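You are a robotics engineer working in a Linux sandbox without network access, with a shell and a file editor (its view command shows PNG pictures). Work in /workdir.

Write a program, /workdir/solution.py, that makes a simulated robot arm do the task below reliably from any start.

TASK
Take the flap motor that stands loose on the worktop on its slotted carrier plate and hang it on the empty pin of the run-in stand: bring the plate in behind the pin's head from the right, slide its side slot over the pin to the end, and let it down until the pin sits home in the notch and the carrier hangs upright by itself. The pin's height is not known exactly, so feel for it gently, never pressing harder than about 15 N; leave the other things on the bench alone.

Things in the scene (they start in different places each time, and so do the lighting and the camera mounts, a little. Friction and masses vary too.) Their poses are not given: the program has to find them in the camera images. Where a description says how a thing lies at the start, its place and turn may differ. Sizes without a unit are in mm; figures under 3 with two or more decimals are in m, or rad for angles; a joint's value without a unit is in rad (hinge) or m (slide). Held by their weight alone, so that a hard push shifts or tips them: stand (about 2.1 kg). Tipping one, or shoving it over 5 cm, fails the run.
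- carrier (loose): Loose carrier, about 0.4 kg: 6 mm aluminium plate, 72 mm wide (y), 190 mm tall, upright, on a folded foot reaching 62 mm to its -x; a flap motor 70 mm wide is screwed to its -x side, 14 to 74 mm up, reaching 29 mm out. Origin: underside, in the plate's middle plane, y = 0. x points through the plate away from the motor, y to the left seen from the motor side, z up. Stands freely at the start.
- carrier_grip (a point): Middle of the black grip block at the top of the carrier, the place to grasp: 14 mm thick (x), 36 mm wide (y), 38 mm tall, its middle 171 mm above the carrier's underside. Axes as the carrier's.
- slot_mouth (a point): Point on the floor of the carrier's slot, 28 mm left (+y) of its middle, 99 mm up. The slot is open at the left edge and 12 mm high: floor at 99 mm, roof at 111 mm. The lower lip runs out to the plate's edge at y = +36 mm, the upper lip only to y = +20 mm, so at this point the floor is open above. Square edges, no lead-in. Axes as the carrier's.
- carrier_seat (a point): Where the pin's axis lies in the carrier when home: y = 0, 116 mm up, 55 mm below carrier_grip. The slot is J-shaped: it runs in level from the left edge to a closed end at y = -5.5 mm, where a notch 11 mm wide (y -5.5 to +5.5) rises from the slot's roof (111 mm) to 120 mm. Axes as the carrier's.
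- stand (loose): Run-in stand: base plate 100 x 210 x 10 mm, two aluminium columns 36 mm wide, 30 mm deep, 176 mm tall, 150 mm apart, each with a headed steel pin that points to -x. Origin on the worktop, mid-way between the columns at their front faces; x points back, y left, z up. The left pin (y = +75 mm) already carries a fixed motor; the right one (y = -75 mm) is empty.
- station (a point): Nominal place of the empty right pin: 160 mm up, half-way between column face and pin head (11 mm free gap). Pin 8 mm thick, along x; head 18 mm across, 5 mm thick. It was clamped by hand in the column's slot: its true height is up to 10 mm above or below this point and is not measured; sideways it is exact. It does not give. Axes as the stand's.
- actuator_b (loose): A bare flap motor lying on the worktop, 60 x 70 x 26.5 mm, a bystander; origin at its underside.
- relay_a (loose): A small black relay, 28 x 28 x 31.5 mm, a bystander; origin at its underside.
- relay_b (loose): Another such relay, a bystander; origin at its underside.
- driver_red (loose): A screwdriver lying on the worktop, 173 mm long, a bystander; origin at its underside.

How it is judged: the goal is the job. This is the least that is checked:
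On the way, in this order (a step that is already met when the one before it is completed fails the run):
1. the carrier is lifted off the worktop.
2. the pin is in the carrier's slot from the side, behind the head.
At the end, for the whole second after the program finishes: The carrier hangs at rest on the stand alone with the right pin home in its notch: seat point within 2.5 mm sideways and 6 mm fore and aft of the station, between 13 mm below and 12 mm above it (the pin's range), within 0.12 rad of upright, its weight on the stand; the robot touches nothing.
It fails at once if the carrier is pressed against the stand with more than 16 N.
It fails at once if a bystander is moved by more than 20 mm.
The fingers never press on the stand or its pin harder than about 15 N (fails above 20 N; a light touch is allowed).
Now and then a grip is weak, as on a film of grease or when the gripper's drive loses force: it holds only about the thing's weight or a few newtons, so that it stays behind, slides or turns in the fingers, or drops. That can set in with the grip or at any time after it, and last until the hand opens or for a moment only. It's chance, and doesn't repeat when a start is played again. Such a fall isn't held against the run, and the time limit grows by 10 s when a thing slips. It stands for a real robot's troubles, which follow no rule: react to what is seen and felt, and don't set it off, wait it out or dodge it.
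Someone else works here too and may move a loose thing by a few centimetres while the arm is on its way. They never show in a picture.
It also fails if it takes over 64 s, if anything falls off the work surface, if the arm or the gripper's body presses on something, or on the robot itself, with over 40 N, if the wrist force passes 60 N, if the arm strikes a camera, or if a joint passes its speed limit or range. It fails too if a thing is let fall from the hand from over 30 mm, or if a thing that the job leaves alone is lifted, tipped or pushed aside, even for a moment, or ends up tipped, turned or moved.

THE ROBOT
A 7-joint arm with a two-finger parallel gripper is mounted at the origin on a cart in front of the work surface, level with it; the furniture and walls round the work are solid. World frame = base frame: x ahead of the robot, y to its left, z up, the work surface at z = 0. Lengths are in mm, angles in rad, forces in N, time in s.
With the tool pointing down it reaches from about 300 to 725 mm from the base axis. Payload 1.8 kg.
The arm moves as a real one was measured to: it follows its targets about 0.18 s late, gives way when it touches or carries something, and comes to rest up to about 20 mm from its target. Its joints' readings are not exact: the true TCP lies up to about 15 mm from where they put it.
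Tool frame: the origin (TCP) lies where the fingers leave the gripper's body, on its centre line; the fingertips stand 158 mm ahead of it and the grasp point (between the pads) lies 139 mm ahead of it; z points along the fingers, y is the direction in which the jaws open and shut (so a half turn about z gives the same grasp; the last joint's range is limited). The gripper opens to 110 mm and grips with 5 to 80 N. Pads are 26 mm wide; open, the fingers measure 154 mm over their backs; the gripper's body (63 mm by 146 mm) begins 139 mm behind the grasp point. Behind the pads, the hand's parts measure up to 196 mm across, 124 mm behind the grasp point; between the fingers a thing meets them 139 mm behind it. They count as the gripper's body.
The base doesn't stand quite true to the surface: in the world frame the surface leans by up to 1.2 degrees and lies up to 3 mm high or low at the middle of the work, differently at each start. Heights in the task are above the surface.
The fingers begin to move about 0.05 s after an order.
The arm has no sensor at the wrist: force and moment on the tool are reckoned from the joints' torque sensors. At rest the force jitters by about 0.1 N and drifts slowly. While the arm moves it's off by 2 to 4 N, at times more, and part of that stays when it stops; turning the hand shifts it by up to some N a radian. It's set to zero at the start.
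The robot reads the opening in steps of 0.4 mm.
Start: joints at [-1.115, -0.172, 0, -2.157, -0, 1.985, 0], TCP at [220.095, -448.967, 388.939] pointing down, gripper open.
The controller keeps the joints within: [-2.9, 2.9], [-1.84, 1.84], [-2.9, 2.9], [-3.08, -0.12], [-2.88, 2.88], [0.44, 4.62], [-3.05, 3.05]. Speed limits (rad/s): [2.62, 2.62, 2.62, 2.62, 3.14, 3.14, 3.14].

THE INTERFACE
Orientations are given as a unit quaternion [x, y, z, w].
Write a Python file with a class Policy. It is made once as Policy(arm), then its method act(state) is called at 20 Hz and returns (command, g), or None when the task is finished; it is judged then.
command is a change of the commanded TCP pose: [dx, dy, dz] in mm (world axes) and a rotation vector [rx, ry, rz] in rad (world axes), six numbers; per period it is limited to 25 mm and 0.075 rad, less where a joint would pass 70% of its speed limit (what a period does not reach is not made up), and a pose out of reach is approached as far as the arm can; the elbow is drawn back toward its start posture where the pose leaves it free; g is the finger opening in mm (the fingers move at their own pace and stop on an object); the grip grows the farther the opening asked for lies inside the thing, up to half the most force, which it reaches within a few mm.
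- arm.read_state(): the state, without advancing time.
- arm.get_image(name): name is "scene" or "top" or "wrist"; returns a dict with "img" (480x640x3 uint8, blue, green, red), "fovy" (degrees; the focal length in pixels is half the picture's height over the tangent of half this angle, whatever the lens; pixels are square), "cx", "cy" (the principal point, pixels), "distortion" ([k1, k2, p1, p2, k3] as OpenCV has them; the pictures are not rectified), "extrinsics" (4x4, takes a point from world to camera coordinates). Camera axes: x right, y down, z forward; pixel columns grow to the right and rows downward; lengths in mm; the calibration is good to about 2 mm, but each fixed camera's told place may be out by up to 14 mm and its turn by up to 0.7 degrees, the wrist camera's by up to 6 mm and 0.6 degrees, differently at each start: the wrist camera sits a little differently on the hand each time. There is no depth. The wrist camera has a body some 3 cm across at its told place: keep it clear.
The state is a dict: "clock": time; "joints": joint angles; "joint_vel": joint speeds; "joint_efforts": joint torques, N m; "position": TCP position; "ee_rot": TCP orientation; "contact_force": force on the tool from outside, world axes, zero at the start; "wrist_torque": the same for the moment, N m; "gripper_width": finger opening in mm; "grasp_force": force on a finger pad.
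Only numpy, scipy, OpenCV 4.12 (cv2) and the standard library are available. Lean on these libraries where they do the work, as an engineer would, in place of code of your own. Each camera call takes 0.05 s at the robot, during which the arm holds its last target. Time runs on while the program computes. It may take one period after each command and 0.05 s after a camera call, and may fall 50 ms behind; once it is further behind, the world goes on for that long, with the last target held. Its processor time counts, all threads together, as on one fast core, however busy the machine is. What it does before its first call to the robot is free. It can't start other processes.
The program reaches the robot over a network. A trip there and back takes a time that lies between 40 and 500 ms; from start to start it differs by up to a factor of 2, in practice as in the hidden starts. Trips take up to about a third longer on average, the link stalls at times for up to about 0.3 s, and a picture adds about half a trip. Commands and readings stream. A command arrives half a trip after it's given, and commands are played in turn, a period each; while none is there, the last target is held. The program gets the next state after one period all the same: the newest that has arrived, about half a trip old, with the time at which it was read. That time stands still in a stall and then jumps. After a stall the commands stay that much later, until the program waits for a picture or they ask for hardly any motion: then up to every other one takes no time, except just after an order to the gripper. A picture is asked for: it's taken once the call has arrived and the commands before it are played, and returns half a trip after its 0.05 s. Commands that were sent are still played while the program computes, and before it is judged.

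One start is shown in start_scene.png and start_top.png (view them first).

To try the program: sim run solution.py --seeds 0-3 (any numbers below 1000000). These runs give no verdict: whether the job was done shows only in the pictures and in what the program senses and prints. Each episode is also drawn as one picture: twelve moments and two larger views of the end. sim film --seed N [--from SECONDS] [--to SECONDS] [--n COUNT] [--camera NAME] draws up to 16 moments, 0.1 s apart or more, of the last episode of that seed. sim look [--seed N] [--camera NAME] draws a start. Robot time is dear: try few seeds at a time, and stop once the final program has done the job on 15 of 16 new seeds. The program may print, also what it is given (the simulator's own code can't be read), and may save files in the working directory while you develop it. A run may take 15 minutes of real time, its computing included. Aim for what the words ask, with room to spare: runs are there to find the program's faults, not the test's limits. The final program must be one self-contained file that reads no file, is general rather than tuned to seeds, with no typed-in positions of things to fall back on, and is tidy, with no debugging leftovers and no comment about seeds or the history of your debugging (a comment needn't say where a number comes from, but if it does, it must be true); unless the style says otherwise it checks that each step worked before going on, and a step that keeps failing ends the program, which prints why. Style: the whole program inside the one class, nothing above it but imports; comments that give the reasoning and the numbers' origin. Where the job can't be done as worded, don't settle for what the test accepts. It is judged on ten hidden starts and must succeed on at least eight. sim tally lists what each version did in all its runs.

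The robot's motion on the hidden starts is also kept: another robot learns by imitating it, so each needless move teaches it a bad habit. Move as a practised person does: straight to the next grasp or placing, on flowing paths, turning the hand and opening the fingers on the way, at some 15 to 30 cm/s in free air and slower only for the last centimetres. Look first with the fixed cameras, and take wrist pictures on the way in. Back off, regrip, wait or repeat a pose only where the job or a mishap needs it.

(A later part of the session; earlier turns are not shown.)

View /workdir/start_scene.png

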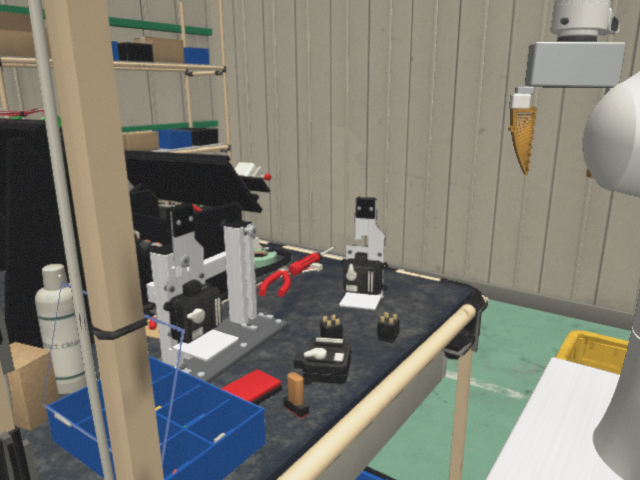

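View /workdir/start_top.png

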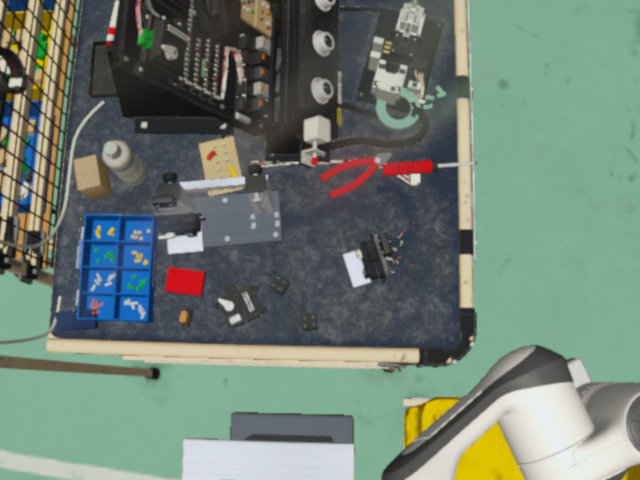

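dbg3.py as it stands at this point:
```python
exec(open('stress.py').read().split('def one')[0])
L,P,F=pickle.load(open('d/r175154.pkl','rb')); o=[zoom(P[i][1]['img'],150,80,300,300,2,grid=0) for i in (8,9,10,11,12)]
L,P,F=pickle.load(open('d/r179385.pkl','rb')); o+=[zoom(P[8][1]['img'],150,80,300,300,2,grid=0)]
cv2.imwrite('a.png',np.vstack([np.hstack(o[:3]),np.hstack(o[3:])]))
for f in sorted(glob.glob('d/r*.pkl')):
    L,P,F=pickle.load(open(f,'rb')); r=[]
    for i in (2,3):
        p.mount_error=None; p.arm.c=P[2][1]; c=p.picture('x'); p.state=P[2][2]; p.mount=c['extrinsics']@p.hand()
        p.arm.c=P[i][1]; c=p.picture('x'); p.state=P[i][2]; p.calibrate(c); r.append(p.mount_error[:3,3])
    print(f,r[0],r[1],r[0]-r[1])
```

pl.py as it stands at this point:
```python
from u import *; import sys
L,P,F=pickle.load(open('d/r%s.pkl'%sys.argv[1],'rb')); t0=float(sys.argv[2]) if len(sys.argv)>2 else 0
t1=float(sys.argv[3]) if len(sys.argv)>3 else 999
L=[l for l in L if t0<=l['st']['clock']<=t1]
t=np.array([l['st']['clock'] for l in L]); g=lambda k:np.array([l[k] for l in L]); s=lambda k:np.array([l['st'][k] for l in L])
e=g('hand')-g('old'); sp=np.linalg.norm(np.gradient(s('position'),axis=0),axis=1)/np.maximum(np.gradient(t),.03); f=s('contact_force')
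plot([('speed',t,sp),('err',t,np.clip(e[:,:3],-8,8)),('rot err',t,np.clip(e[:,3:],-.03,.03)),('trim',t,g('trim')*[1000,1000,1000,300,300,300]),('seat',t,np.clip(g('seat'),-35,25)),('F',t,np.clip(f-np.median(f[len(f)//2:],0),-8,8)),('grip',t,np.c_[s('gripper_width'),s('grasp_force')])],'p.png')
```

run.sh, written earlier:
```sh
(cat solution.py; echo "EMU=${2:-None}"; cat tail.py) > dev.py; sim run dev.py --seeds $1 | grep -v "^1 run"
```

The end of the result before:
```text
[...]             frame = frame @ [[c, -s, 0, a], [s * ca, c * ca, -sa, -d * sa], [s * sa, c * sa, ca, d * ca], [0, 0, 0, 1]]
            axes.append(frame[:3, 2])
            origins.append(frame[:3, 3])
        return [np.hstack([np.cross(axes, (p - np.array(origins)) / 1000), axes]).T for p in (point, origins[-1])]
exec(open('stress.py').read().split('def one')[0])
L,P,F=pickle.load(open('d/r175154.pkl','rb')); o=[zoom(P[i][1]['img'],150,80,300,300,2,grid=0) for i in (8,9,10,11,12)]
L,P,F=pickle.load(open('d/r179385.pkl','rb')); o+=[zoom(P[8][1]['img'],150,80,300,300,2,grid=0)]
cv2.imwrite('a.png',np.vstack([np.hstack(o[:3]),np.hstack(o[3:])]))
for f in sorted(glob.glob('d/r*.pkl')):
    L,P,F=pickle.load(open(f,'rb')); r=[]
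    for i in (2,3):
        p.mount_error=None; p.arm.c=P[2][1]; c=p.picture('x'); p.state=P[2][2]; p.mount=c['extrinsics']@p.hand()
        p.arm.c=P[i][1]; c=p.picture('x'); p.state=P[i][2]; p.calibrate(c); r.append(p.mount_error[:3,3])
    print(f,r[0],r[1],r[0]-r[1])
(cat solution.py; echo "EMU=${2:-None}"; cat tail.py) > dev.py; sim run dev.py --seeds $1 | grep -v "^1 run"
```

```bash
cd /workdir && sed -n 272,545p solution.py
```

```text
        # The closed end stops the seat 1.5 mm past the pin; play in the joints adds up to 1.5 mm to the reading.
        if not touched or not -1.5 < end < 5.5:
            raise self.Missed("the slot did not slide over the pin to its end")
        self.halt(self.at_stand(0, end - 1, level))
        touched = yield from self.feel((0, 0, -1), 24, 18, force=3)
        if not touched or abs(self.seat()[2] - self.pin) > 3:  # beside the notch it stops 9 mm higher
            raise self.Missed("the pin did not go home in the notch")

    def let_go(self):
        """Open, rise clear, and see that the carrier hangs home and at rest."""
        self.carrier = self.hand() @ self.grip
        # Let go askew, it swings upright about the pin.
        swinging = (np.linalg.inv(self.stand) @ self.carrier)[2, 2] < np.cos(0.04)
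        yield from self.release(self.NARROW)
        self.stroke(self.goal + (0, 0, 65, 0, 0, 0), speed=180)
        yield from self.play()
        before = None
        for _ in range(12):
            camera = self.picture("wrist")
            self.stand, _ = self.fit(camera, self.stand_outline, self.stand, (3, 3, 2, 0.01, 0.01, 0.02))
            home = self.stand @ self.pose((0, 0, self.pin))
            self.carrier, seen = self.search(camera, self.carrier_outline, self.askew(home, 0),
                                             (3, 3, 3, 0.05, 0.05, 0.05))
            off = self.vector(np.linalg.inv(home) @ self.carrier, 0)
            still = not swinging or before is not None and abs(off[3] - before[3]) < 0.005
            if still and seen >= self.FAIR and np.all(abs(off) < (5, 3, 5, 0.08, 0.08, 0.2)):
                return
            swinging, before = True, off
            yield from self.rest(3)
        raise self.Missed("the carrier was let go but is not seen to hang home")

    def release(self, opening):
        self.holding, self.opening = False, opening
        self.halt(self.vector(self.hand()))
        for _ in range(15):
            yield from self.tick()
            if self.state["gripper_width"] > 20:
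                break

    # ------------------------------------------------------------------ mishaps

    def back_off(self):
        """Leave the way the hand came, unless the pin is in the slot: from there the way home is shorter."""
        if not self.holding:
            yield from self.release(max(self.opening, self.NARROW))
            return
        self.halt(self.vector(self.hand()))
        yield from self.tick()
        if not self.find_grip(self.picture("wrist")):
            raise self.Slipped("the carrier is not seen in the fingers")
        if not self.on_pin():
            x, y, z = self.seat()
            self.stroke(self.at_stand(x, min(y, -70), z), speed=60)
            yield from self.play(lead=0.1)

    def regain(self):
        """After a slip, stand the carrier down so that it can be gripped anew, unless the pin already bears it."""
        self.firm, self.careful = False, True
        self.halt()
        seen = self.find_grip(self.picture("wrist"))
        held = self.state["gripper_width"] > 9
        if held and seen and self.on_pin():
            return
        x, y, z = self.seat()
        floor = self.SEAT - self.STATION  # the seat's height when the carrier stands on the worktop
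        if held and z > floor + 6:
            if seen and self.grip[2, 3] > -15 and x > -55 and y > -70:  # it still hangs: not onto the stand's base
                self.stroke(self.at_stand(x, -80, z), speed=120)
                yield from self.play(lead=0.15)
            quick = max(0, z - floor - 12) if seen else 0
            self.stroke(self.goal - (0, 0, quick, 0, 0, 0), speed=120)
            yield from self.play(lead=0.1, limit=7)
            yield from self.feel((0, 0, -1), z - floor - quick + 18, 30, force=3)
        self.carrier, self.fallen = self.hand() @ self.grip, True
        self.carrier[2, 3] = self.stand[2, 3] + floor
        yield from self.release(self.NARROW)

    def ease_home(self):
        """Finish by sight: a slipping grip cannot feel the slot's end, and would let go if drawn back."""
        self.careful = True
        for _ in range(4):
            _, y, z = self.seat()
            if abs(y) < 3 and z < self.pin + 3:
                return
            self.stroke(self.at_stand(0, 3, self.pin + 11) if y < -1.5 else self.at_stand(0, 0, self.pin - 2), speed=30)
            yield from self.play(limit=7)
            yield from self.settle((3, 3, 3), 0.5)
            if not self.find_grip(self.picture("wrist")) or not self.on_pin():
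                raise self.Slipped("the carrier has come off the pin")
        raise self.Failed("the slipping carrier will not go home")

    # ------------------------------------------------------------------ where things are

    def hand(self):
        tcp = np.eye(4)
        tcp[:3, :3] = Rotation.from_quat(self.state["ee_rot"]).as_matrix()
        tcp[:3, 3] = self.state["position"]
        return tcp @ self.TCP_TO_HAND

    def seat(self):
        """The held carrier's seat in the stand's frame."""
        return (np.linalg.inv(self.stand) @ self.hand() @ self.grip)[:3, 3]

    def on_pin(self):
        """Whether the pin is in the held carrier's slot, under the upper lip or beyond."""
        if self.pin is None:
            return False
        x, y, z = self.seat()
        return abs(x) < 6 and -20 < y < 6 and -4 < z - self.pin < 17

    def at_stand(self, *seat):
        """The hand's pose that holds the carrier square to the stand, with its seat there."""
        target = self.vector(self.stand @ self.pose(seat) @ np.linalg.inv(self.grip))
        target[5] = (target[5] + np.pi) % (2 * np.pi) - np.pi
        return target

    def grasp_pose(self, above):
        """The hand's pose over the carrier, with a yaw that the last joint can reach.

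        The joint falls 0.3 rad short of a full turn; in that gap the closing jaws turn the carrier the rest.
        """
        # A carrier that has fallen beside the column is gripped higher, with the tips 4 mm over the cap.
        x, y, z, _ = np.linalg.inv(self.stand) @ self.carrier @ (0, 13, 36, 1)  # a fingertip's left corner
        if x > -40 and y > -24:
            above = max(above, 22.5 - z)
        target = self.vector(self.carrier @ self.pose((0, 0, above)))
        centre = np.arctan2(target[1], target[0]) - np.pi / 2
        wanted = target[5] + 2 * np.pi * np.array([-1, 0, 1])
        reached = np.clip(wanted, centre - self.WRIST_RANGE, centre + self.WRIST_RANGE)
        cost = abs(reached - self.goal[5]) + abs(reached - self.yaw(self.stand)) + 25 * abs(reached - wanted)
        target[5] = reached[cost.argmin()]
        return target

    def askew(self, pose, pivot):
        """The pose, and the same leaning sideways about the point `pivot` above its seat, as guesses for a fit."""
        for roll in (0, 0.08, -0.08, 0.16, -0.16, 0.25, -0.25):
            yield pose @ self.matrix(np.array([0, 0, pivot, roll, 0, 0])) @ self.pose((0, 0, -pivot))

    def find_carrier(self):
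        """Measure the standing carrier in a wrist picture; returns how well it was seen."""
        camera = self.picture("wrist")
        first = self.mount_error is None
        if first:
            self.calibrate(camera)
        matches = []

        def guesses():
            yield self.carrier
            if self.fallen:  # it may have landed with one side on the stand's base
                for z in (10, 20, 0):
                    for y in (0, 7, -7, 14, -14):
                        yield from self.askew(self.carrier @ self.pose((0, y, z)), -self.SEAT)
            # It may have been moved. Only foot and motor look the same from wherever that is, so the first
            # sketch has nothing taller.
            low = self.carrier_boxes[:2]
            for yaws in (self.yaw(self.carrier) + np.arange(-4, 5) * 0.12, np.arange(0, 2 * np.pi, 0.15)):
                for _, rough in self.match(camera, low, self.carrier[:3, 3], 90, yaws, 4, 0, count=3):
                    matches.append(self.rematch(camera, self.carrier_boxes, rough, 0.04, 2, 0))
                    yield from (matches[-1][1] @ self.pose((0, 0, 0), turn) for turn in (0, 0.08, -0.08))

        pose, seen = self.search(camera, self.carrier_outline, guesses(), (10, 10, 6, 0.03, 0.03, 0.1))
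        if self.fallen and seen < self.GOOD:  # among so many guesses, one is bound to fit fairly
            return 0
        if seen < self.FAIR:  # perhaps half behind a finger: the sketch's place will do for another look
            score, pose = max(matches, key=lambda match: match[0])
            if score < 0.6:
                raise self.Failed("the wrist camera sees no upright carrier")
        if first:
            # The fixed cameras' error is the same for the stand. But the shift may as well be someone's doing,
            # so sideways only half of it is passed on.
            self.stand[:3, 3] += (pose[:3, 3] - self.carrier[:3, 3]) * (0.5, 0.5, 1)
        self.carrier = pose
        return seen

    def find_grip(self, camera):
        """Measure how the carrier sits in the hand, though it may have slid or turned between the pads."""
        hand = np.linalg.inv(camera["extrinsics"]) @ self.mount
        slides = ((0, 0), (0, -10), (0, -20), (0, -30), (10, 0), (-10, 0), (20, 0), (-20, 0))
        guesses = (guess for y, z in slides for guess in self.askew(hand @ self.grip @ self.pose((0, y, z)), 55))
        pose, seen = self.search(camera, self.carrier_outline, guesses, (3, 5, 5, 0.05, 0.03, 0.03))
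        if seen >= self.GOOD:
            self.grip = np.linalg.inv(hand) @ pose
        return seen >= self.GOOD

    def look_at_both(self):
        """Measure, in one wrist picture, where the stand is and how the carrier sits in the hand."""
        camera = self.picture("wrist")
        # A fit reaches about 4 mm, so it is started from a grid of places, nearest first. A template would not
        # do here: from close by, the black cap can shine as grey as the base.
        grid = sorted(((x, y, 0) for x in range(-63, 64, 7) for y in range(-63, 64, 7)), key=np.linalg.norm)
        guesses = (self.stand @ self.pose(shift) for shift in grid)
        pose, seen = self.search(camera, self.stand_outline, guesses, (10, 10, 6, 0.015, 0.015, 0.05))
        if seen < self.FAIR:
            raise self.Failed("the wrist camera does not see the stand")
        self.stand, before = pose, self.grip
        if not self.find_grip(camera) or np.linalg.norm(self.grip[:3, 3] - before[:3, 3]) > 8:
            raise self.Slipped("the carrier has shifted in the fingers")

    # ------------------------------------------------------------------ seeing

    def picture(self, name):
        camera = dict(self.arm.get_image(name))
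        self.state = self.arm.read_state()
        self.backlog = 0.0
        self.path.extend([self.path[-1]] * 3)  # the arm has had that long to catch up
        focal = 240 / np.tan(np.radians(camera["fovy"]) / 2)
        camera["K"] = np.array([[focal, 0, camera["cx"]], [0, focal, camera["cy"]], [0, 0, 1]])
        camera["distortion"] = np.asarray(camera["distortion"], float)
        camera["grey"] = np.float32(cv2.cvtColor(camera["img"], cv2.COLOR_BGR2GRAY))
        # Carrier and stand are black, grey and white; whatever is bright and coloured is something else.
        hsv = cv2.cvtColor(camera["img"], cv2.COLOR_BGR2HSV)
        coloured = cv2.morphologyEx(cv2.inRange(hsv, (0, 42, 120), (180, 255, 255)), cv2.MORPH_OPEN, np.ones((3, 3)))
        camera["coloured"] = cv2.dilate(coloured, np.ones((5, 5))) > 0
        camera["fingers"] = cv2.inRange(hsv, (12, 115, 50), (22, 255, 255))  # orange
        if name == "wrist" and self.mount_error is not None:
            camera["extrinsics"] = self.mount_error @ camera["extrinsics"]
        return camera

    def calibrate(self, camera):
        """Correct the wrist camera's told place (out by up to 6 mm) from where it sees the fingertips."""
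        hand = np.linalg.inv(camera["extrinsics"]) @ self.mount
        hue = cv2.cvtColor(np.float32(cv2.blur(camera["img"], (3, 3))), cv2.COLOR_BGR2HSV)[..., 0]
        rows, sums = [], []
        for side in (-1, 1):
            # A fingertip's inner corner on the camera's side: half a pad from the middle, 158 mm from the TCP.
            corner = np.array([side * self.state["gripper_width"] / 2, 13, 194 - 158])
            told, body = self.project(camera, hand, [corner, corner + (side * 10, 0, 55)]).astype(int)
            # The yellow bin on the floor is only 5 degrees of hue from the finger, so its own hue is taken.
            own = np.median(hue[body[1] - 8:body[1] + 8, body[0] - 8:body[0] + 8])
            _, labels = cv2.connectedComponents(camera["fingers"] * (hue < own + 2.7), connectivity=4)
            v, u = np.nonzero(labels == np.median(labels[body[1] - 2:body[1] + 3, body[0] - 2:body[0] + 3]))
            near = np.hypot(u - told[0], v - told[1]) < 40
            tip = near & (v <= v[near].min(initial=480) + 4)
            if not tip.any():
                raise self.Failed("the wrist camera does not see the fingertips")
            pixel = np.array([side * ((side * u[tip]).min() - 0.5), v[tip].min() - 0.5])
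            ray = cv2.undistortPoints(pixel[None, None], camera["K"], camera["distortion"]).ravel()
            across = np.column_stack([np.eye(2), -ray])
            rows.append(across)
            sums.append(-across @ (self.mount @ np.append(corner, 1))[:3])
        shift = np.linalg.lstsq(np.vstack(rows), np.concatenate(sums), rcond=None)[0]
        self.mount_error = self.pose(shift * (np.linalg.norm(shift) < 14))  # any more is a misread tip
        self.mount = self.mount_error @ self.mount
        camera["extrinsics"] = self.mount_error @ camera["extrinsics"]

    @staticmethod
    def project(camera, pose, points):
        view = camera["extrinsics"] @ pose
        points = np.reshape(points, (-1, 3)) @ view[:3, :3].T + view[:3, 3]
        return cv2.projectPoints(points, np.zeros(3), np.zeros(3), camera["K"], camera["distortion"])[0][:, 0]

    def match(self, camera, boxes, place, radius, yaws, shrink, level, count=1, rim=8):
        """The best (score, pose) pairs of an upright thing within `radius` of `place`.

        The thing is sketched at each yaw, with a rim of worktop, and correlated with the shrunk picture. The
        logarithm of the grey lets black on dark count beside white. A shift in the picture is turned into one
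        in the world at the height `level`, where the thing's telling parts are.
        """
        plain = np.median(camera["grey"][::4, ::4][~camera["coloured"][::4, ::4]])
        image = np.log(np.where(camera["coloured"], plain, camera["grey"]) + 20)
        image = cv2.resize(image, None, fx=1 / shrink, fy=1 / shrink, interpolation=cv2.INTER_AREA)
        pad = 300 // shrink
        image = np.pad(image, pad, constant_values=np.log(plain + 20))
        corners = np.stack([boxes[:, [i, j, k]] for k in (4, 5) for i, j in ((0, 2), (1, 2), (1, 3), (0, 3))], 1)
        anchor = self.project(camera, np.eye(4), (*place[:2], level))[0]
        scale = camera["K"][0, 0] / (camera["extrinsics"][2] @ (*place[:2], level, 1)) / shrink
        reach, rim = int(radius * scale), int(np.ceil(rim * scale))
        scores = np.zeros((len(yaws), 2 * reach + 1, 2 * reach + 1), np.float32)
        worktop = 65
        for score, yaw in zip(scores, yaws):
            pose = self.pose(place, yaw)
            pixels = (self.project(camera, pose, corners).reshape(-1, 8, 2) + 0.5) / shrink + pad
            u, v = np.floor(pixels.min((0, 1))).astype(int) - rim
            w, h = np.ceil(pixels.max((0, 1))).astype(int) + rim - (u, v)
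```

```bash
cd /workdir && cat > dbg9.py <<'E'
exec(open('stress.py').read().split('def one')[0])
o=[]
for t in ('173647','175154','180064','181453'):
    L,P,F=pickle.load(open(f'd/r{t}.pkl','rb'))
    p.mount_error=None; p.arm.c=P[2][1]; c=p.picture('x'); p.state=P[2][2]; p.mount=c['extrinsics']@p.hand()
    hand=np.linalg.inv(c['extrinsics'])@p.mount
    im=c['img'].copy()
    for side in (-1,1):
        corner=np.array([side*p.state['gripper_width']/2,13,36])
        for q in p.project(c,hand,[corner,corner+(side*10,0,55),corner+(side*14,0,45),corner+(side*10,-10,55)]).astype(int):
            cv2.circle(im,tuple(map(int,q)),3,(255,0,0),-1)
    o.append(im)
cv2.imwrite('a.png',np.vstack([np.hstack(o[:2]),np.hstack(o[2:])]))
E
python3 dbg9.py
```

View /workdir/a.png

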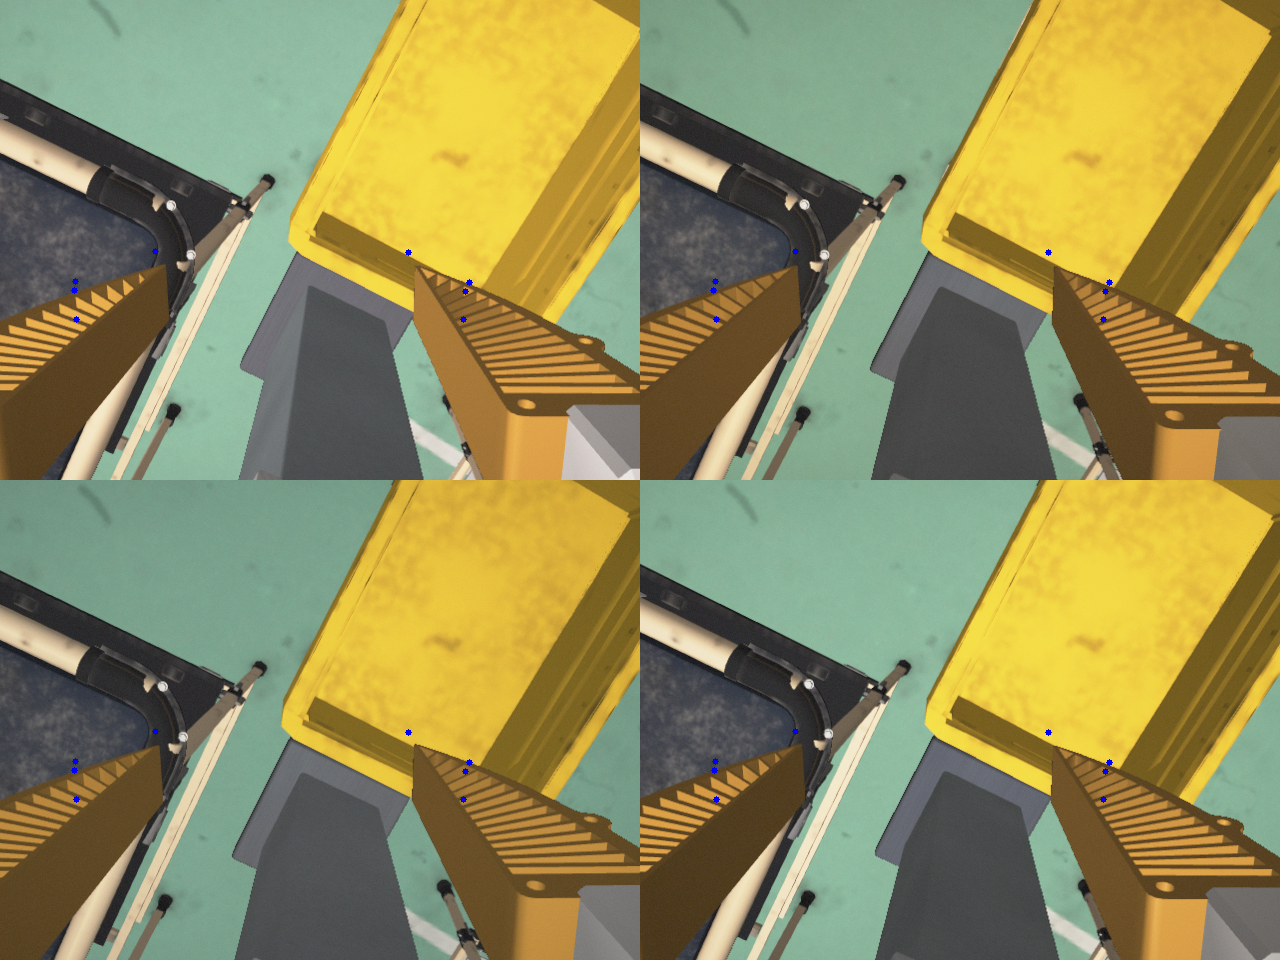

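```bash
cd /workdir && sed -i 's/corner + (side \* 10, 0, 55)\]/corner + (side * 4, -14, 55)]/' solution.py && grep -n "side \* 4" solution.py && python3 dbg3.py
```

```text
498:            told, body = self.project(camera, hand, [corner, corner + (side * 4, -14, 55)]).astype(int)
d/r172033.pkl [-0.28  3.02 -1.58] [-0.77  3.06 -0.63] [ 0.49 -0.04 -0.95]
d/r173244.pkl [-4.56  2.9  -4.23] [-4.88  2.64 -5.18] [0.31 0.26 0.95]
d/r173647.pkl [3.3  5.91 3.88] [3.39 5.61 2.52] [-0.09  0.3   1.36]
d/r175154.pkl [ 1.74  5.99 -2.47] [ 1.74  6.01 -2.16] [ 0.01 -0.01 -0.31]
d/r175753.pkl [ 0.16  5.61 -1.58] [-0.    5.79 -2.16] [ 0.16 -0.18  0.57]
d/r175852.pkl [ 0.43 -0.55 -5.1 ] [ 0.24 -0.98 -5.17] [0.19 0.43 0.07]
d/r175973.pkl [ 2.55  3.5  -5.07] [ 2.47  3.35 -3.68] [ 0.08  0.15 -1.4 ]
d/r176463.pkl [-3.47  4.4   0.19] [-3.73  4.43  0.91] [ 0.26 -0.03 -0.72]
d/r176502.pkl [1.77 4.4  0.2 ] [ 1.85  4.14 -0.62] [-0.07  0.26  0.82]
d/r177005.pkl [ 3.35  1.75 -0.69] [ 3.45  1.69 -2.17] [-0.1   0.06  1.47]
d/r177025.pkl [ 0.15  0.97 -4.23] [-0.09  0.99 -3.67] [ 0.24 -0.02 -0.55]
d/r177332.pkl [ 0.59  2.58 -1.58] [ 0.43  2.34 -2.15] [0.16 0.24 0.57]
d/r179385.pkl [-2.15  2.65  0.16] [-2.41  2.46  0.91] [ 0.26  0.19 -0.76]
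d/r180064.pkl [ 2.32  5.61 -1.59] [ 1.84  5.45 -0.62] [ 0.48  0.17 -0.97]
d/r180507.pkl [ 2.65 -3.02  0.18] [ 2.4  -3.01  0.93] [ 0.25 -0.01 -0.75]
d/r180734.pkl [ 1.07 -0.07  3.87] [ 0.85 -0.29  4.1 ] [ 0.22  0.22 -0.23]
d/r180940.pkl [ 4.32  2.33 -2.47] [ 4.32  2.12 -2.16] [ 0.    0.21 -0.31]
d/r181453.pkl [2.09 5.81 2.  ] [2.07 5.61 2.52] [ 0.02  0.19 -0.52]
d/r182856.pkl [-0.56  3.27 -0.7 ] [-0.76  3.48 -0.63] [ 0.21 -0.22 -0.07]
d/r185390.pkl [-3.06  4.32  2.92] [-3.58  4.37  4.09] [ 0.53 -0.05 -1.17]
```

```bash
cd /workdir && sh run.sh 18,20,21 2>&1 | tail -80; cat tail.py
```

```text
seed 18: ran (20.44 s, 0.33 s of it while the program computed)
  peaks (forces smoothed over 0.04 s; joint_speed as a share of its limit): {'wrist_N': 9.09, 'joint_speed': 0.49}; upsets: ['carrier was moved 35 mm at 5.2 s']
  printed:
    tag 175154
     0.53 survey stand [531.9  14.2 160. ] -0.15 carrier [ 508.4 -141.   116. ] 1.00
     4.45 mount [ 1.8  5.9 -3.3]
     4.45 carrier 0.88 [ 0. 88.] 2 moved [ -3.5 -22.6   0.7] 0.02 in hand [-24.2  -7.9 -71.1  -2.6   1.1   3.2] cpu 0.08
     5.89 carrier 0.82 [11. 82.] 2 moved [30.8 17.2 -0.2] 0.00 in hand [ 30.8 -19.6  -1.6  -0.4  -1.3   0.1] cpu 0.07
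     7.14 carrier 0.93 [93.] 1 moved [0.1 1.6 1.4] -0.00 in hand [ 2.4  2.2 -1.6  0.2  0.9 -0.5] cpu 0.01
     9.64 both [ 2.  0.  9.  2. 97. 93.] stand moved [ 8.6 -9.5 -0.8 -0.5 -2.   1.1] grip [-0.2  2.4 -1.2  0.2  0.5 -0.2] seat [-59.7 -68.9  13.5]
    10.76 both [96. 93.] stand moved [-0.3  0.9 -0.4 -0.1  0.1  0.3] grip [-0.1  2.3 -1.4  0.2  0.6 -0.2] seat [ -6.3 -66.7  -5.5]
    14.25 feel (0, 0, 1) True from [ -0.4 -32.6  -1.7] to [ -0.2 -30.4  25.1] dF [ 0.9 -0.4 -3. ]
    16.72 feel (0, 1, 0) True from [  0.1 -13.2  22.8] to [-1.2  2.2 22.4] dF [ 0.2 -2.3  1.4]
    17.82 feel (0, 0, -1) True from [-1.2  2.2 22.4] to [ 2.4  1.1 11.9] dF [0.2 1.3 3.5]
    The carrier hangs on the pin.
    19.09 end [ 2.3  1.6 12.  -0.5 -0.6 -0.3] [66. 94.]
seed 20: ran (21.87 s, 0.61 s of it while the program computed)
  peaks (forces smoothed over 0.04 s; joint_speed as a share of its limit): {'wrist_N': 9.47, 'joint_speed': 0.46}; upsets: ['carrier was moved 26 mm at 2.3 s']
  printed:
    tag 175919
     0.45 survey stand [528.  -76.8 160. ] 0.03 carrier [ 422.1 -248.9  116. ] 0.54
     3.77 mount [ 0.7  2.5 -2.4]
     3.77 carrier 0.65 [10. 59. 65.] 3 moved [-20.3  23.2  -0.3] 0.05 in hand [ -6.1  30.2 -72.8  -4.3   1.6   7.2] cpu 0.09
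     5.21 carrier 0.93 [93.] 1 moved [1.7 2.6 0.7] 0.00 in hand [ 3.7 -0.1 -0.1 -0.5 -0.5  0.1] cpu 0.01
     5.88 carrier 0.94 [94.] 1 moved [-0.  0. -0.] 0.00 in hand [ 0.1  1.8 -5.1  0.4  0.  -0.4] cpu 0.01
    Slipped: the grip has given way
     7.19 grip True 23 0.72 [ -1.9   8.5 -35.6  -0.9  -1.8   2.1] seat [-116.  -148.8  -13.1]
     7.63 carrier 0.76 [24. 18. 18.  0.  6. 76.] 113 moved [-3.7 -8.3  0. ] 0.04 in hand [-10.5   5.6 -70.4   1.    1.1   6.4] cpu 0.39
     9.22 carrier 0.88 [88.] 1 moved [0.7 2.4 0.1] -0.00 in hand [ 3.1 -1.   1.2 -0.6 -0.4 -0.3] cpu 0.02
     9.93 carrier 0.94 [94.] 1 moved [-0.1  0.4  1.2] 0.00 in hand [ 1.9  2.6 -3.1  0.3  0.1 -0.1] cpu 0.01
    11.79 both [ 6. 11.  9.  4. 84. 85.] stand moved [ 13.9 -11.3  -2.8  -3.4  -0.7  -2.8] grip [ 0.3  2.6 -3.   0.2  0.8  0.3] seat [-59.6 -69.4  12.1]
    12.91 both [100.  85.] stand moved [ 0.1  0.4  0.  -0.1  0.1  0. ] grip [ 0.3  2.5 -3.2  0.   0.8  0.3] seat [ -7.2 -65.4  -3.2]
    16.02 feel (0, 0, 1) True from [  1.7 -31.7  -1.4] to [ -0.8 -29.8  15.4] dF [ 1.3 -0.1 -2.5]
    18.32 feel (0, 1, 0) True from [  0.7 -10.   13.4] to [ 0.1  2.4 13.7] dF [-0.4 -2.6  0.8]
    19.37 feel (0, 0, -1) True from [ 0.1  2.4 13.7] to [0.6 1.2 2.3] dF [1.4 4.2 3.1]
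    The carrier hangs on the pin.
    20.54 end [ 0.4  1.3  2.  -0.5 -2.5  0. ] [73. 83.]
seed 21: ran (18.19 s, 0.28 s of it while the program computed)
  peaks (forces smoothed over 0.04 s; joint_speed as a share of its limit): {'wrist_N': 8.88, 'joint_speed': 0.43}
  printed:
    tag 182829
     0.40 survey stand [585.7 -23.  160. ] 0.15 carrier [ 498.7 -180.6  116. ] 2.66
     2.73 mount [ 1.7  0.2 -1.4]
     2.73 carrier 0.76 [ 0. 76.] 2 moved [-14.4 -21.7   4.1] 0.02 in hand [  5.7  29.4 -68.1   2.9  -0.6   0.2] cpu 0.07
     4.09 carrier 1.00 [100.] 1 moved [ 0.7  1.9 -0.3] 0.01 in hand [-1.7 -1.4 -1.2 -0.4  0.9  0.8] cpu 0.01
     8.36 both [ 0.  0.  5.  4. 89. 93.] stand moved [ -4.3 -12.6  -5.4  -2.1   1.4  -1.9] grip [-0.2 -2.1 -0.8 -0.5 -0.   0.6] seat [-42.6 -66.6  13.5]
     9.33 both [ 94. 100.] stand moved [-0.1  0.1 -0.1 -0.1  0.1  0. ] grip [-0.2 -2.3 -1.3 -0.2  0.1  0.9] seat [ -6.5 -64.5  -4.4]
    12.13 feel (0, 0, 1) True from [  1.1 -33.2  -1.6] to [ -0.3 -30.8  12.8] dF [-0.  -0.1 -2.1]
    14.43 feel (0, 1, 0) True from [ -0.1 -12.3  10.9] to [-0.2  2.2 10.8] dF [ 2.2 -2.   0. ]
    15.62 feel (0, 0, -1) True from [-0.2  2.2 10.8] to [ 1.   0.5 -0.5] dF [-1.5  2.2  3.4]
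    The carrier hangs on the pin.
    16.86 end [ 0.9  0.1 -0.9  0.4 -2.   0.4] [58. 94.]
seed 18 drawn, picture: /workdir/pics/film_52_18.png
seed 20 drawn, picture: /workdir/pics/film_52_20.png
seed 21 drawn, picture: /workdir/pics/film_52_21.png
3 run

import pickle, time, builtins
Base=Policy
class Policy(Base):
    def __init__(s,arm):
        super().__init__(arm); s.L=[]; s.P=[]; s.F=[]; s.tag=None; s.emu=None; np.set_printoptions(suppress=True,precision=1,linewidth=200)
    def say(s,*a): print('%5.2f'%s.state['clock'],*a)
    def picture(s,name):
        c=super().picture(name)
        if s.tag is None: s.tag='%d'%(abs(c['extrinsics'][:3,3].sum())*100); print('tag',s.tag)
        s.P.append((name,{k:c[k] for k in ('img','fovy','cx','cy','distortion','extrinsics')},s.state)); return c
    def survey(s,*a):
        super().survey(*a); s.say('survey stand',s.stand[:3,3],'%.2f'%s.yaw(s.stand),'carrier',s.carrier[:3,3],'%.2f'%s.yaw(s.carrier))
    def fit(s,c,o,g,sp):
        T,q=super().fit(c,o,g,sp); s.F.append((len(s.P)-1,o is s.stand_outline,T,q,c['extrinsics'])); return T,q
    def find_carrier(s):
        old=s.carrier; n=len(s.F); t=time.process_time(); r=super().find_carrier()
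        s.say('carrier %.2f'%r,np.round([f[3]*100 for f in s.F[n:]][-6:]),len(s.F)-n,'moved',s.carrier[:3,3]-old[:3,3],'%.2f'%(s.yaw(s.carrier)-s.yaw(old)),'in hand',s.vector(np.linalg.inv(s.hand())@s.carrier,0)*[1,1,1,100,100,100],'cpu %.2f'%(time.process_time()-t)); return r
    def calibrate(s,c):
        super().calibrate(c); s.say('mount',s.mount_error[:3,3])
    def look_at_both(s,*a):
        old=s.stand; n=len(s.F)
        try: return super().look_at_both(*a)
        finally: s.say('both',np.round([f[3]*100 for f in s.F[n:]][-6:]),'stand moved',s.vector(np.linalg.inv(old)@s.stand,0)*[1,1,1,100,100,100],'grip',s.vector(s.grip,0)*[1,1,1,100,100,100],'seat',s.seat())
    def find_grip(s,c):
        n=len(s.F); r=super().find_grip(c)
        if not s.firm or len(s.F)-n>1: s.say('grip',r,len(s.F)-n,'%.2f'%max(f[3] for f in s.F[n:]),s.vector(s.grip,0)*[1,1,1,100,100,100],'seat',s.seat())
        return r
    def feel(s,axis,*a,**k):
        z=np.mean(s.forces,0); p=s.seat(); r=yield from super().feel(axis,*a,**k); s.say('feel',axis,r,'from',p,'to',s.seat(),'dF',s.force()-z); return r
    def act(s,st):
        try: r=super().act(st)
        except Exception:
            s.dump(); raise
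        ok=s.grip is not None
        if EMU and r is not None:
            x,y,z=s.seat() if ok else (0,0,0); pin=s.pin
            if s.emu is None and s.holding and eval(EMU[0]): s.emu=st['clock']; s.say('EMULATE',EMU,s.seat())
            if s.emu and (r[1]>20 or st['clock']>s.emu+EMU[2]): s.emu=0
            if s.emu: r=(r[0],EMU[1])
        s.L.append(dict(st=st,path=s.path[-1].copy(),old=s.path[-7].copy(),hand=s.vector(s.hand(),s.path[-7][5]),trim=s.trim.copy(),lead=s.lead.copy(),cmd=s.commanded.copy(),seat=s.seat() if ok else np.zeros(3),hold=s.holding))
        if r is None:
            s.say('end',s.vector(np.linalg.inv(s.stand)@s.carrier,0)*[1,1,1,100,100,100],np.round([f[3]*100 for f in s.F[-2:]])); s.dump()
        return r
    def dump(s): pickle.dump((s.L,s.P,s.F),open('d/r%s.pkl'%s.tag,'wb'))
```

View /workdir/pics/film_52_20.png

```bash
cd /workdir && python3 pl.py 175919 4 10; awk 'length>120' solution.py; python3 -m pyflakes solution.py 2>&1 | head
```

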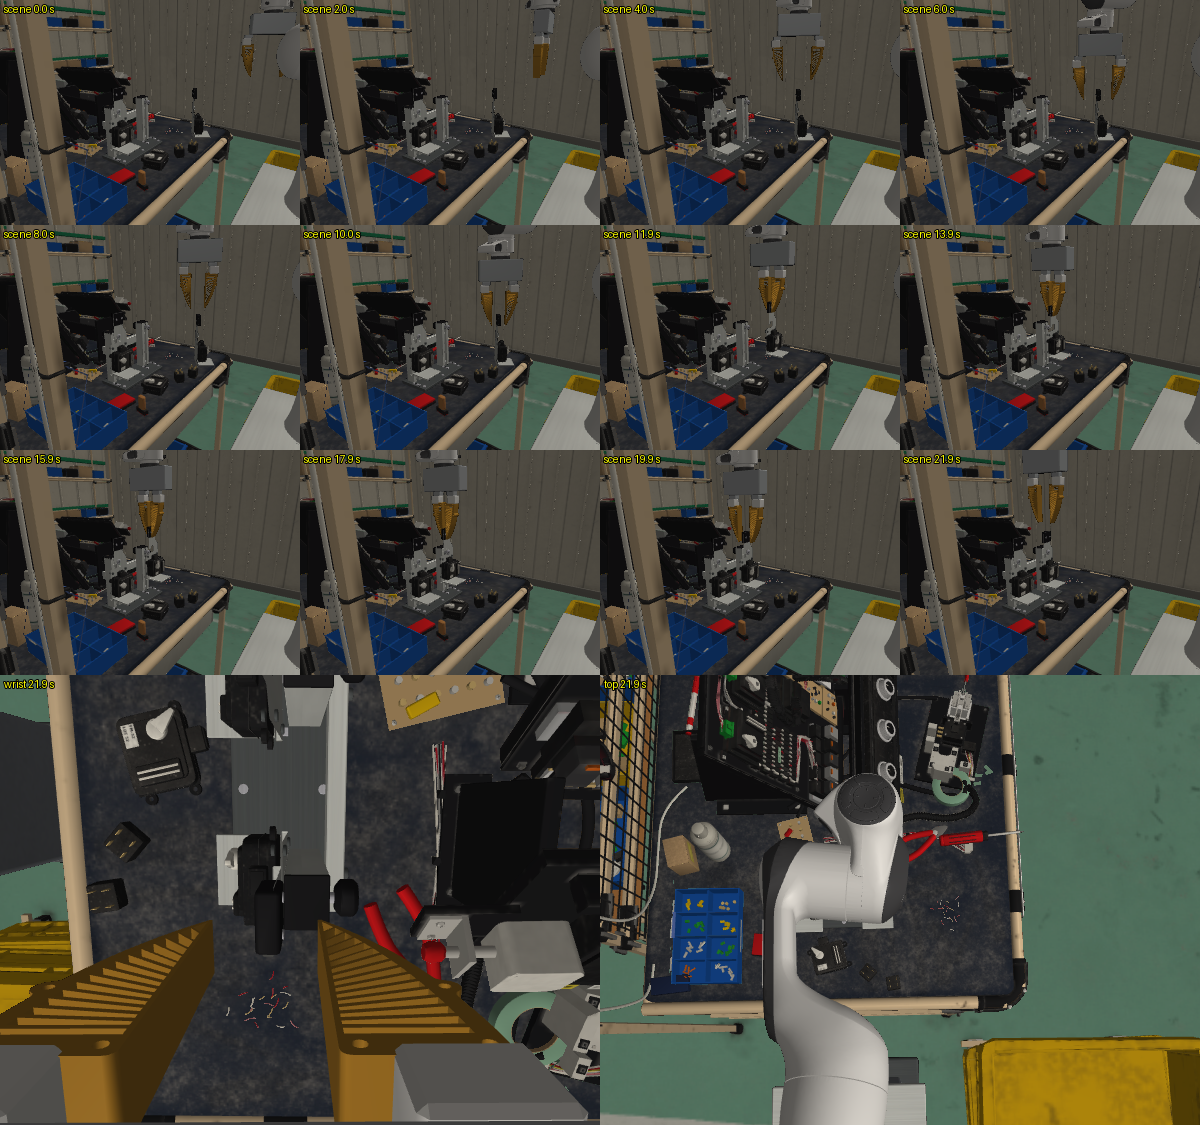

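```bash
cd /workdir && python3 - <<'E'
s=open('solution.py').read()
a="            # The yellow bin on the floor is only 5 degrees of hue from the finger, so its own hue is taken.\n"
b="            # The yellow bin on the floor is only 5 degrees of hue away, so the finger's hue is read on its pad.\n"
assert a in s
open('solution.py','w').write(s.replace(a,b))
E
md5sum solution.py; sim run solution.py --seeds 100-103
```

```text
66ceec59167379fd6d15a3bc8b923e36  solution.py
seed 100: ran (18.94 s, 1.3 s of it while the program computed)
  peaks (forces smoothed over 0.04 s; joint_speed as a share of its limit): {'wrist_N': 7.54, 'joint_speed': 0.42}
  printed:
    The carrier hangs on the pin.
seed 101: ran (17.47 s, 0.19 s of it while the program computed)
  peaks (forces smoothed over 0.04 s; joint_speed as a share of its limit): {'wrist_N': 7.92, 'joint_speed': 0.46}
  printed:
    The carrier hangs on the pin.
seed 102: ran (1.92 s, 0.2 s of it while the program computed)
  peaks (forces smoothed over 0.04 s; joint_speed as a share of its limit): {'wrist_N': 0.08, 'joint_speed': 0.0}
  printed:
    Stopped: no upright carrier is in the fixed cameras' pictures
seed 103: ran (18.18 s, 0.3 s of it while the program computed)
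  peaks (forces smoothed over 0.04 s; joint_speed as a share of its limit): {'wrist_N': 9.04, 'joint_speed': 0.38}; upsets: ['carrier was moved 18 mm at 2.3 s']
  printed:
    The carrier hangs on the pin.
seed 100 drawn, picture: /workdir/pics/film_56_100.png
seed 101 drawn, picture: /workdir/pics/film_56_101.png
seed 103 drawn, picture: /workdir/pics/film_56_103.png
4 run
```

```bash
cd /workdir && sim look --seed 102 --camera top; sim look --seed 102 --camera scene; sh run.sh 102; cat stress.py | head -30; ls; ls d | head -50
```

```text
picture: /workdir/pics/look_1.png
picture: /workdir/pics/look_2.png
seed 102: ran (1.93 s, 0.22 s of it while the program computed)
  peaks (forces smoothed over 0.04 s; joint_speed as a share of its limit): {'wrist_N': 0.08, 'joint_speed': 0.0}
  printed:
    tag 184065
    Stopped: no upright carrier is in the fixed cameras' pictures
     0.39 end [ -73.2 -145.8  -44.    -0.     0.   140. ] []
from u import *; from solution import Policy
import time,sys
from multiprocessing import Pool
np.set_printoptions(suppress=True,precision=2,linewidth=200); cv2.setNumThreads(1)
p=Policy(None)
class A:
    def get_image(s,n): return s.c
    def read_state(s): return None
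p.arm=A(); p.find_grip=lambda c:True; p.grip=np.eye(4); p.mount_error=np.eye(4); p.mount=np.eye(4)
def one(f):
    rg=np.random.default_rng(0); L,P,F=pickle.load(open(f,'rb')); o=''
    for st in (True,False):
        FF=[x for x in F if x[1]==st]
        if not FF: continue
        i=FF[0][0]; _,_,T,q,E=max([x for x in FF if x[0]==i],key=lambda x:x[3]); p.arm.c=dict(P[i][1],extrinsics=E); r=[]
        for k in range(10):
            a=rg.uniform(0,7); d=rg.uniform(5,50); t=time.process_time()
            G=p.pose(T[:3,3]+[d*np.cos(a),d*np.sin(a),rg.uniform(-8,8)],p.yaw(T)+rg.uniform(-1,1)*(.1 if st else .4))
            try:
                if st: p.stand=G; p.look_at_both(); X=p.stand
                else: p.carrier=G; p.find_carrier(); X=p.carrier
                r.append([*abs(X[:3,3]-T[:3,3]),time.process_time()-t])
            except p.Failed: r.append([99,99,99,time.process_time()-t])
        o+=' %s q%.2f max %s mean %s'%('S' if st else 'C',q,np.max(r,0),np.mean(r,0))
    return f+o
print(*Pool(4).map(one,sorted(glob.glob('d/r*.pkl'))),sep='\n')
a.png
armsim.py
b.png
ba.py
cal.py
cal2.py
d
dbg.py
dbg2.py
dbg3.py
dbg4.py
dbg9.py
dev.py
dims.pkl
ed.py
endfit.py
ex1.py
ex2.py
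fitarm.py
grab.py
id1.py
id2.py
m_scene.png
m_top.png
ov.py
p.png
pics
pl.py
refit.py
run.sh
show.py
solution.py
start_scene.png
start_top.png
stress.py
tail.py
tri.py
tune.py
tv.py
u.py
vis.py
w.png
z.png
ex1.pkl
ex2.pkl
g0_871.pkl
g10_1492.pkl
g11_1489.pkl
g12_1486.pkl
g13_1490.pkl
g14_1525.pkl
g15_1520.pkl
g16_1529.pkl
g17_1523.pkl
g18_1559.pkl
g19_1553.pkl
g1_870.pkl
g20_1562.pkl
g21_1556.pkl
g22_1586.pkl
g23_1589.pkl
g24_1595.pkl
g25_1592.pkl
g2_909.pkl
g3_914.pkl
g4_911.pkl
g5_910.pkl
g6_944.pkl
g7_941.pkl
g8_950.pkl
g9_947.pkl
r172033.pkl
r173244.pkl
r173647.pkl
r175154.pkl
r175753.pkl
r175852.pkl
r175919.pkl
r175973.pkl
r176463.pkl
r176502.pkl
r177005.pkl
r177025.pkl
r177332.pkl
r179385.pkl
r180064.pkl
r180507.pkl
r180734.pkl
r180940.pkl
r181453.pkl
r182829.pkl
r182856.pkl
r184065.pkl
```

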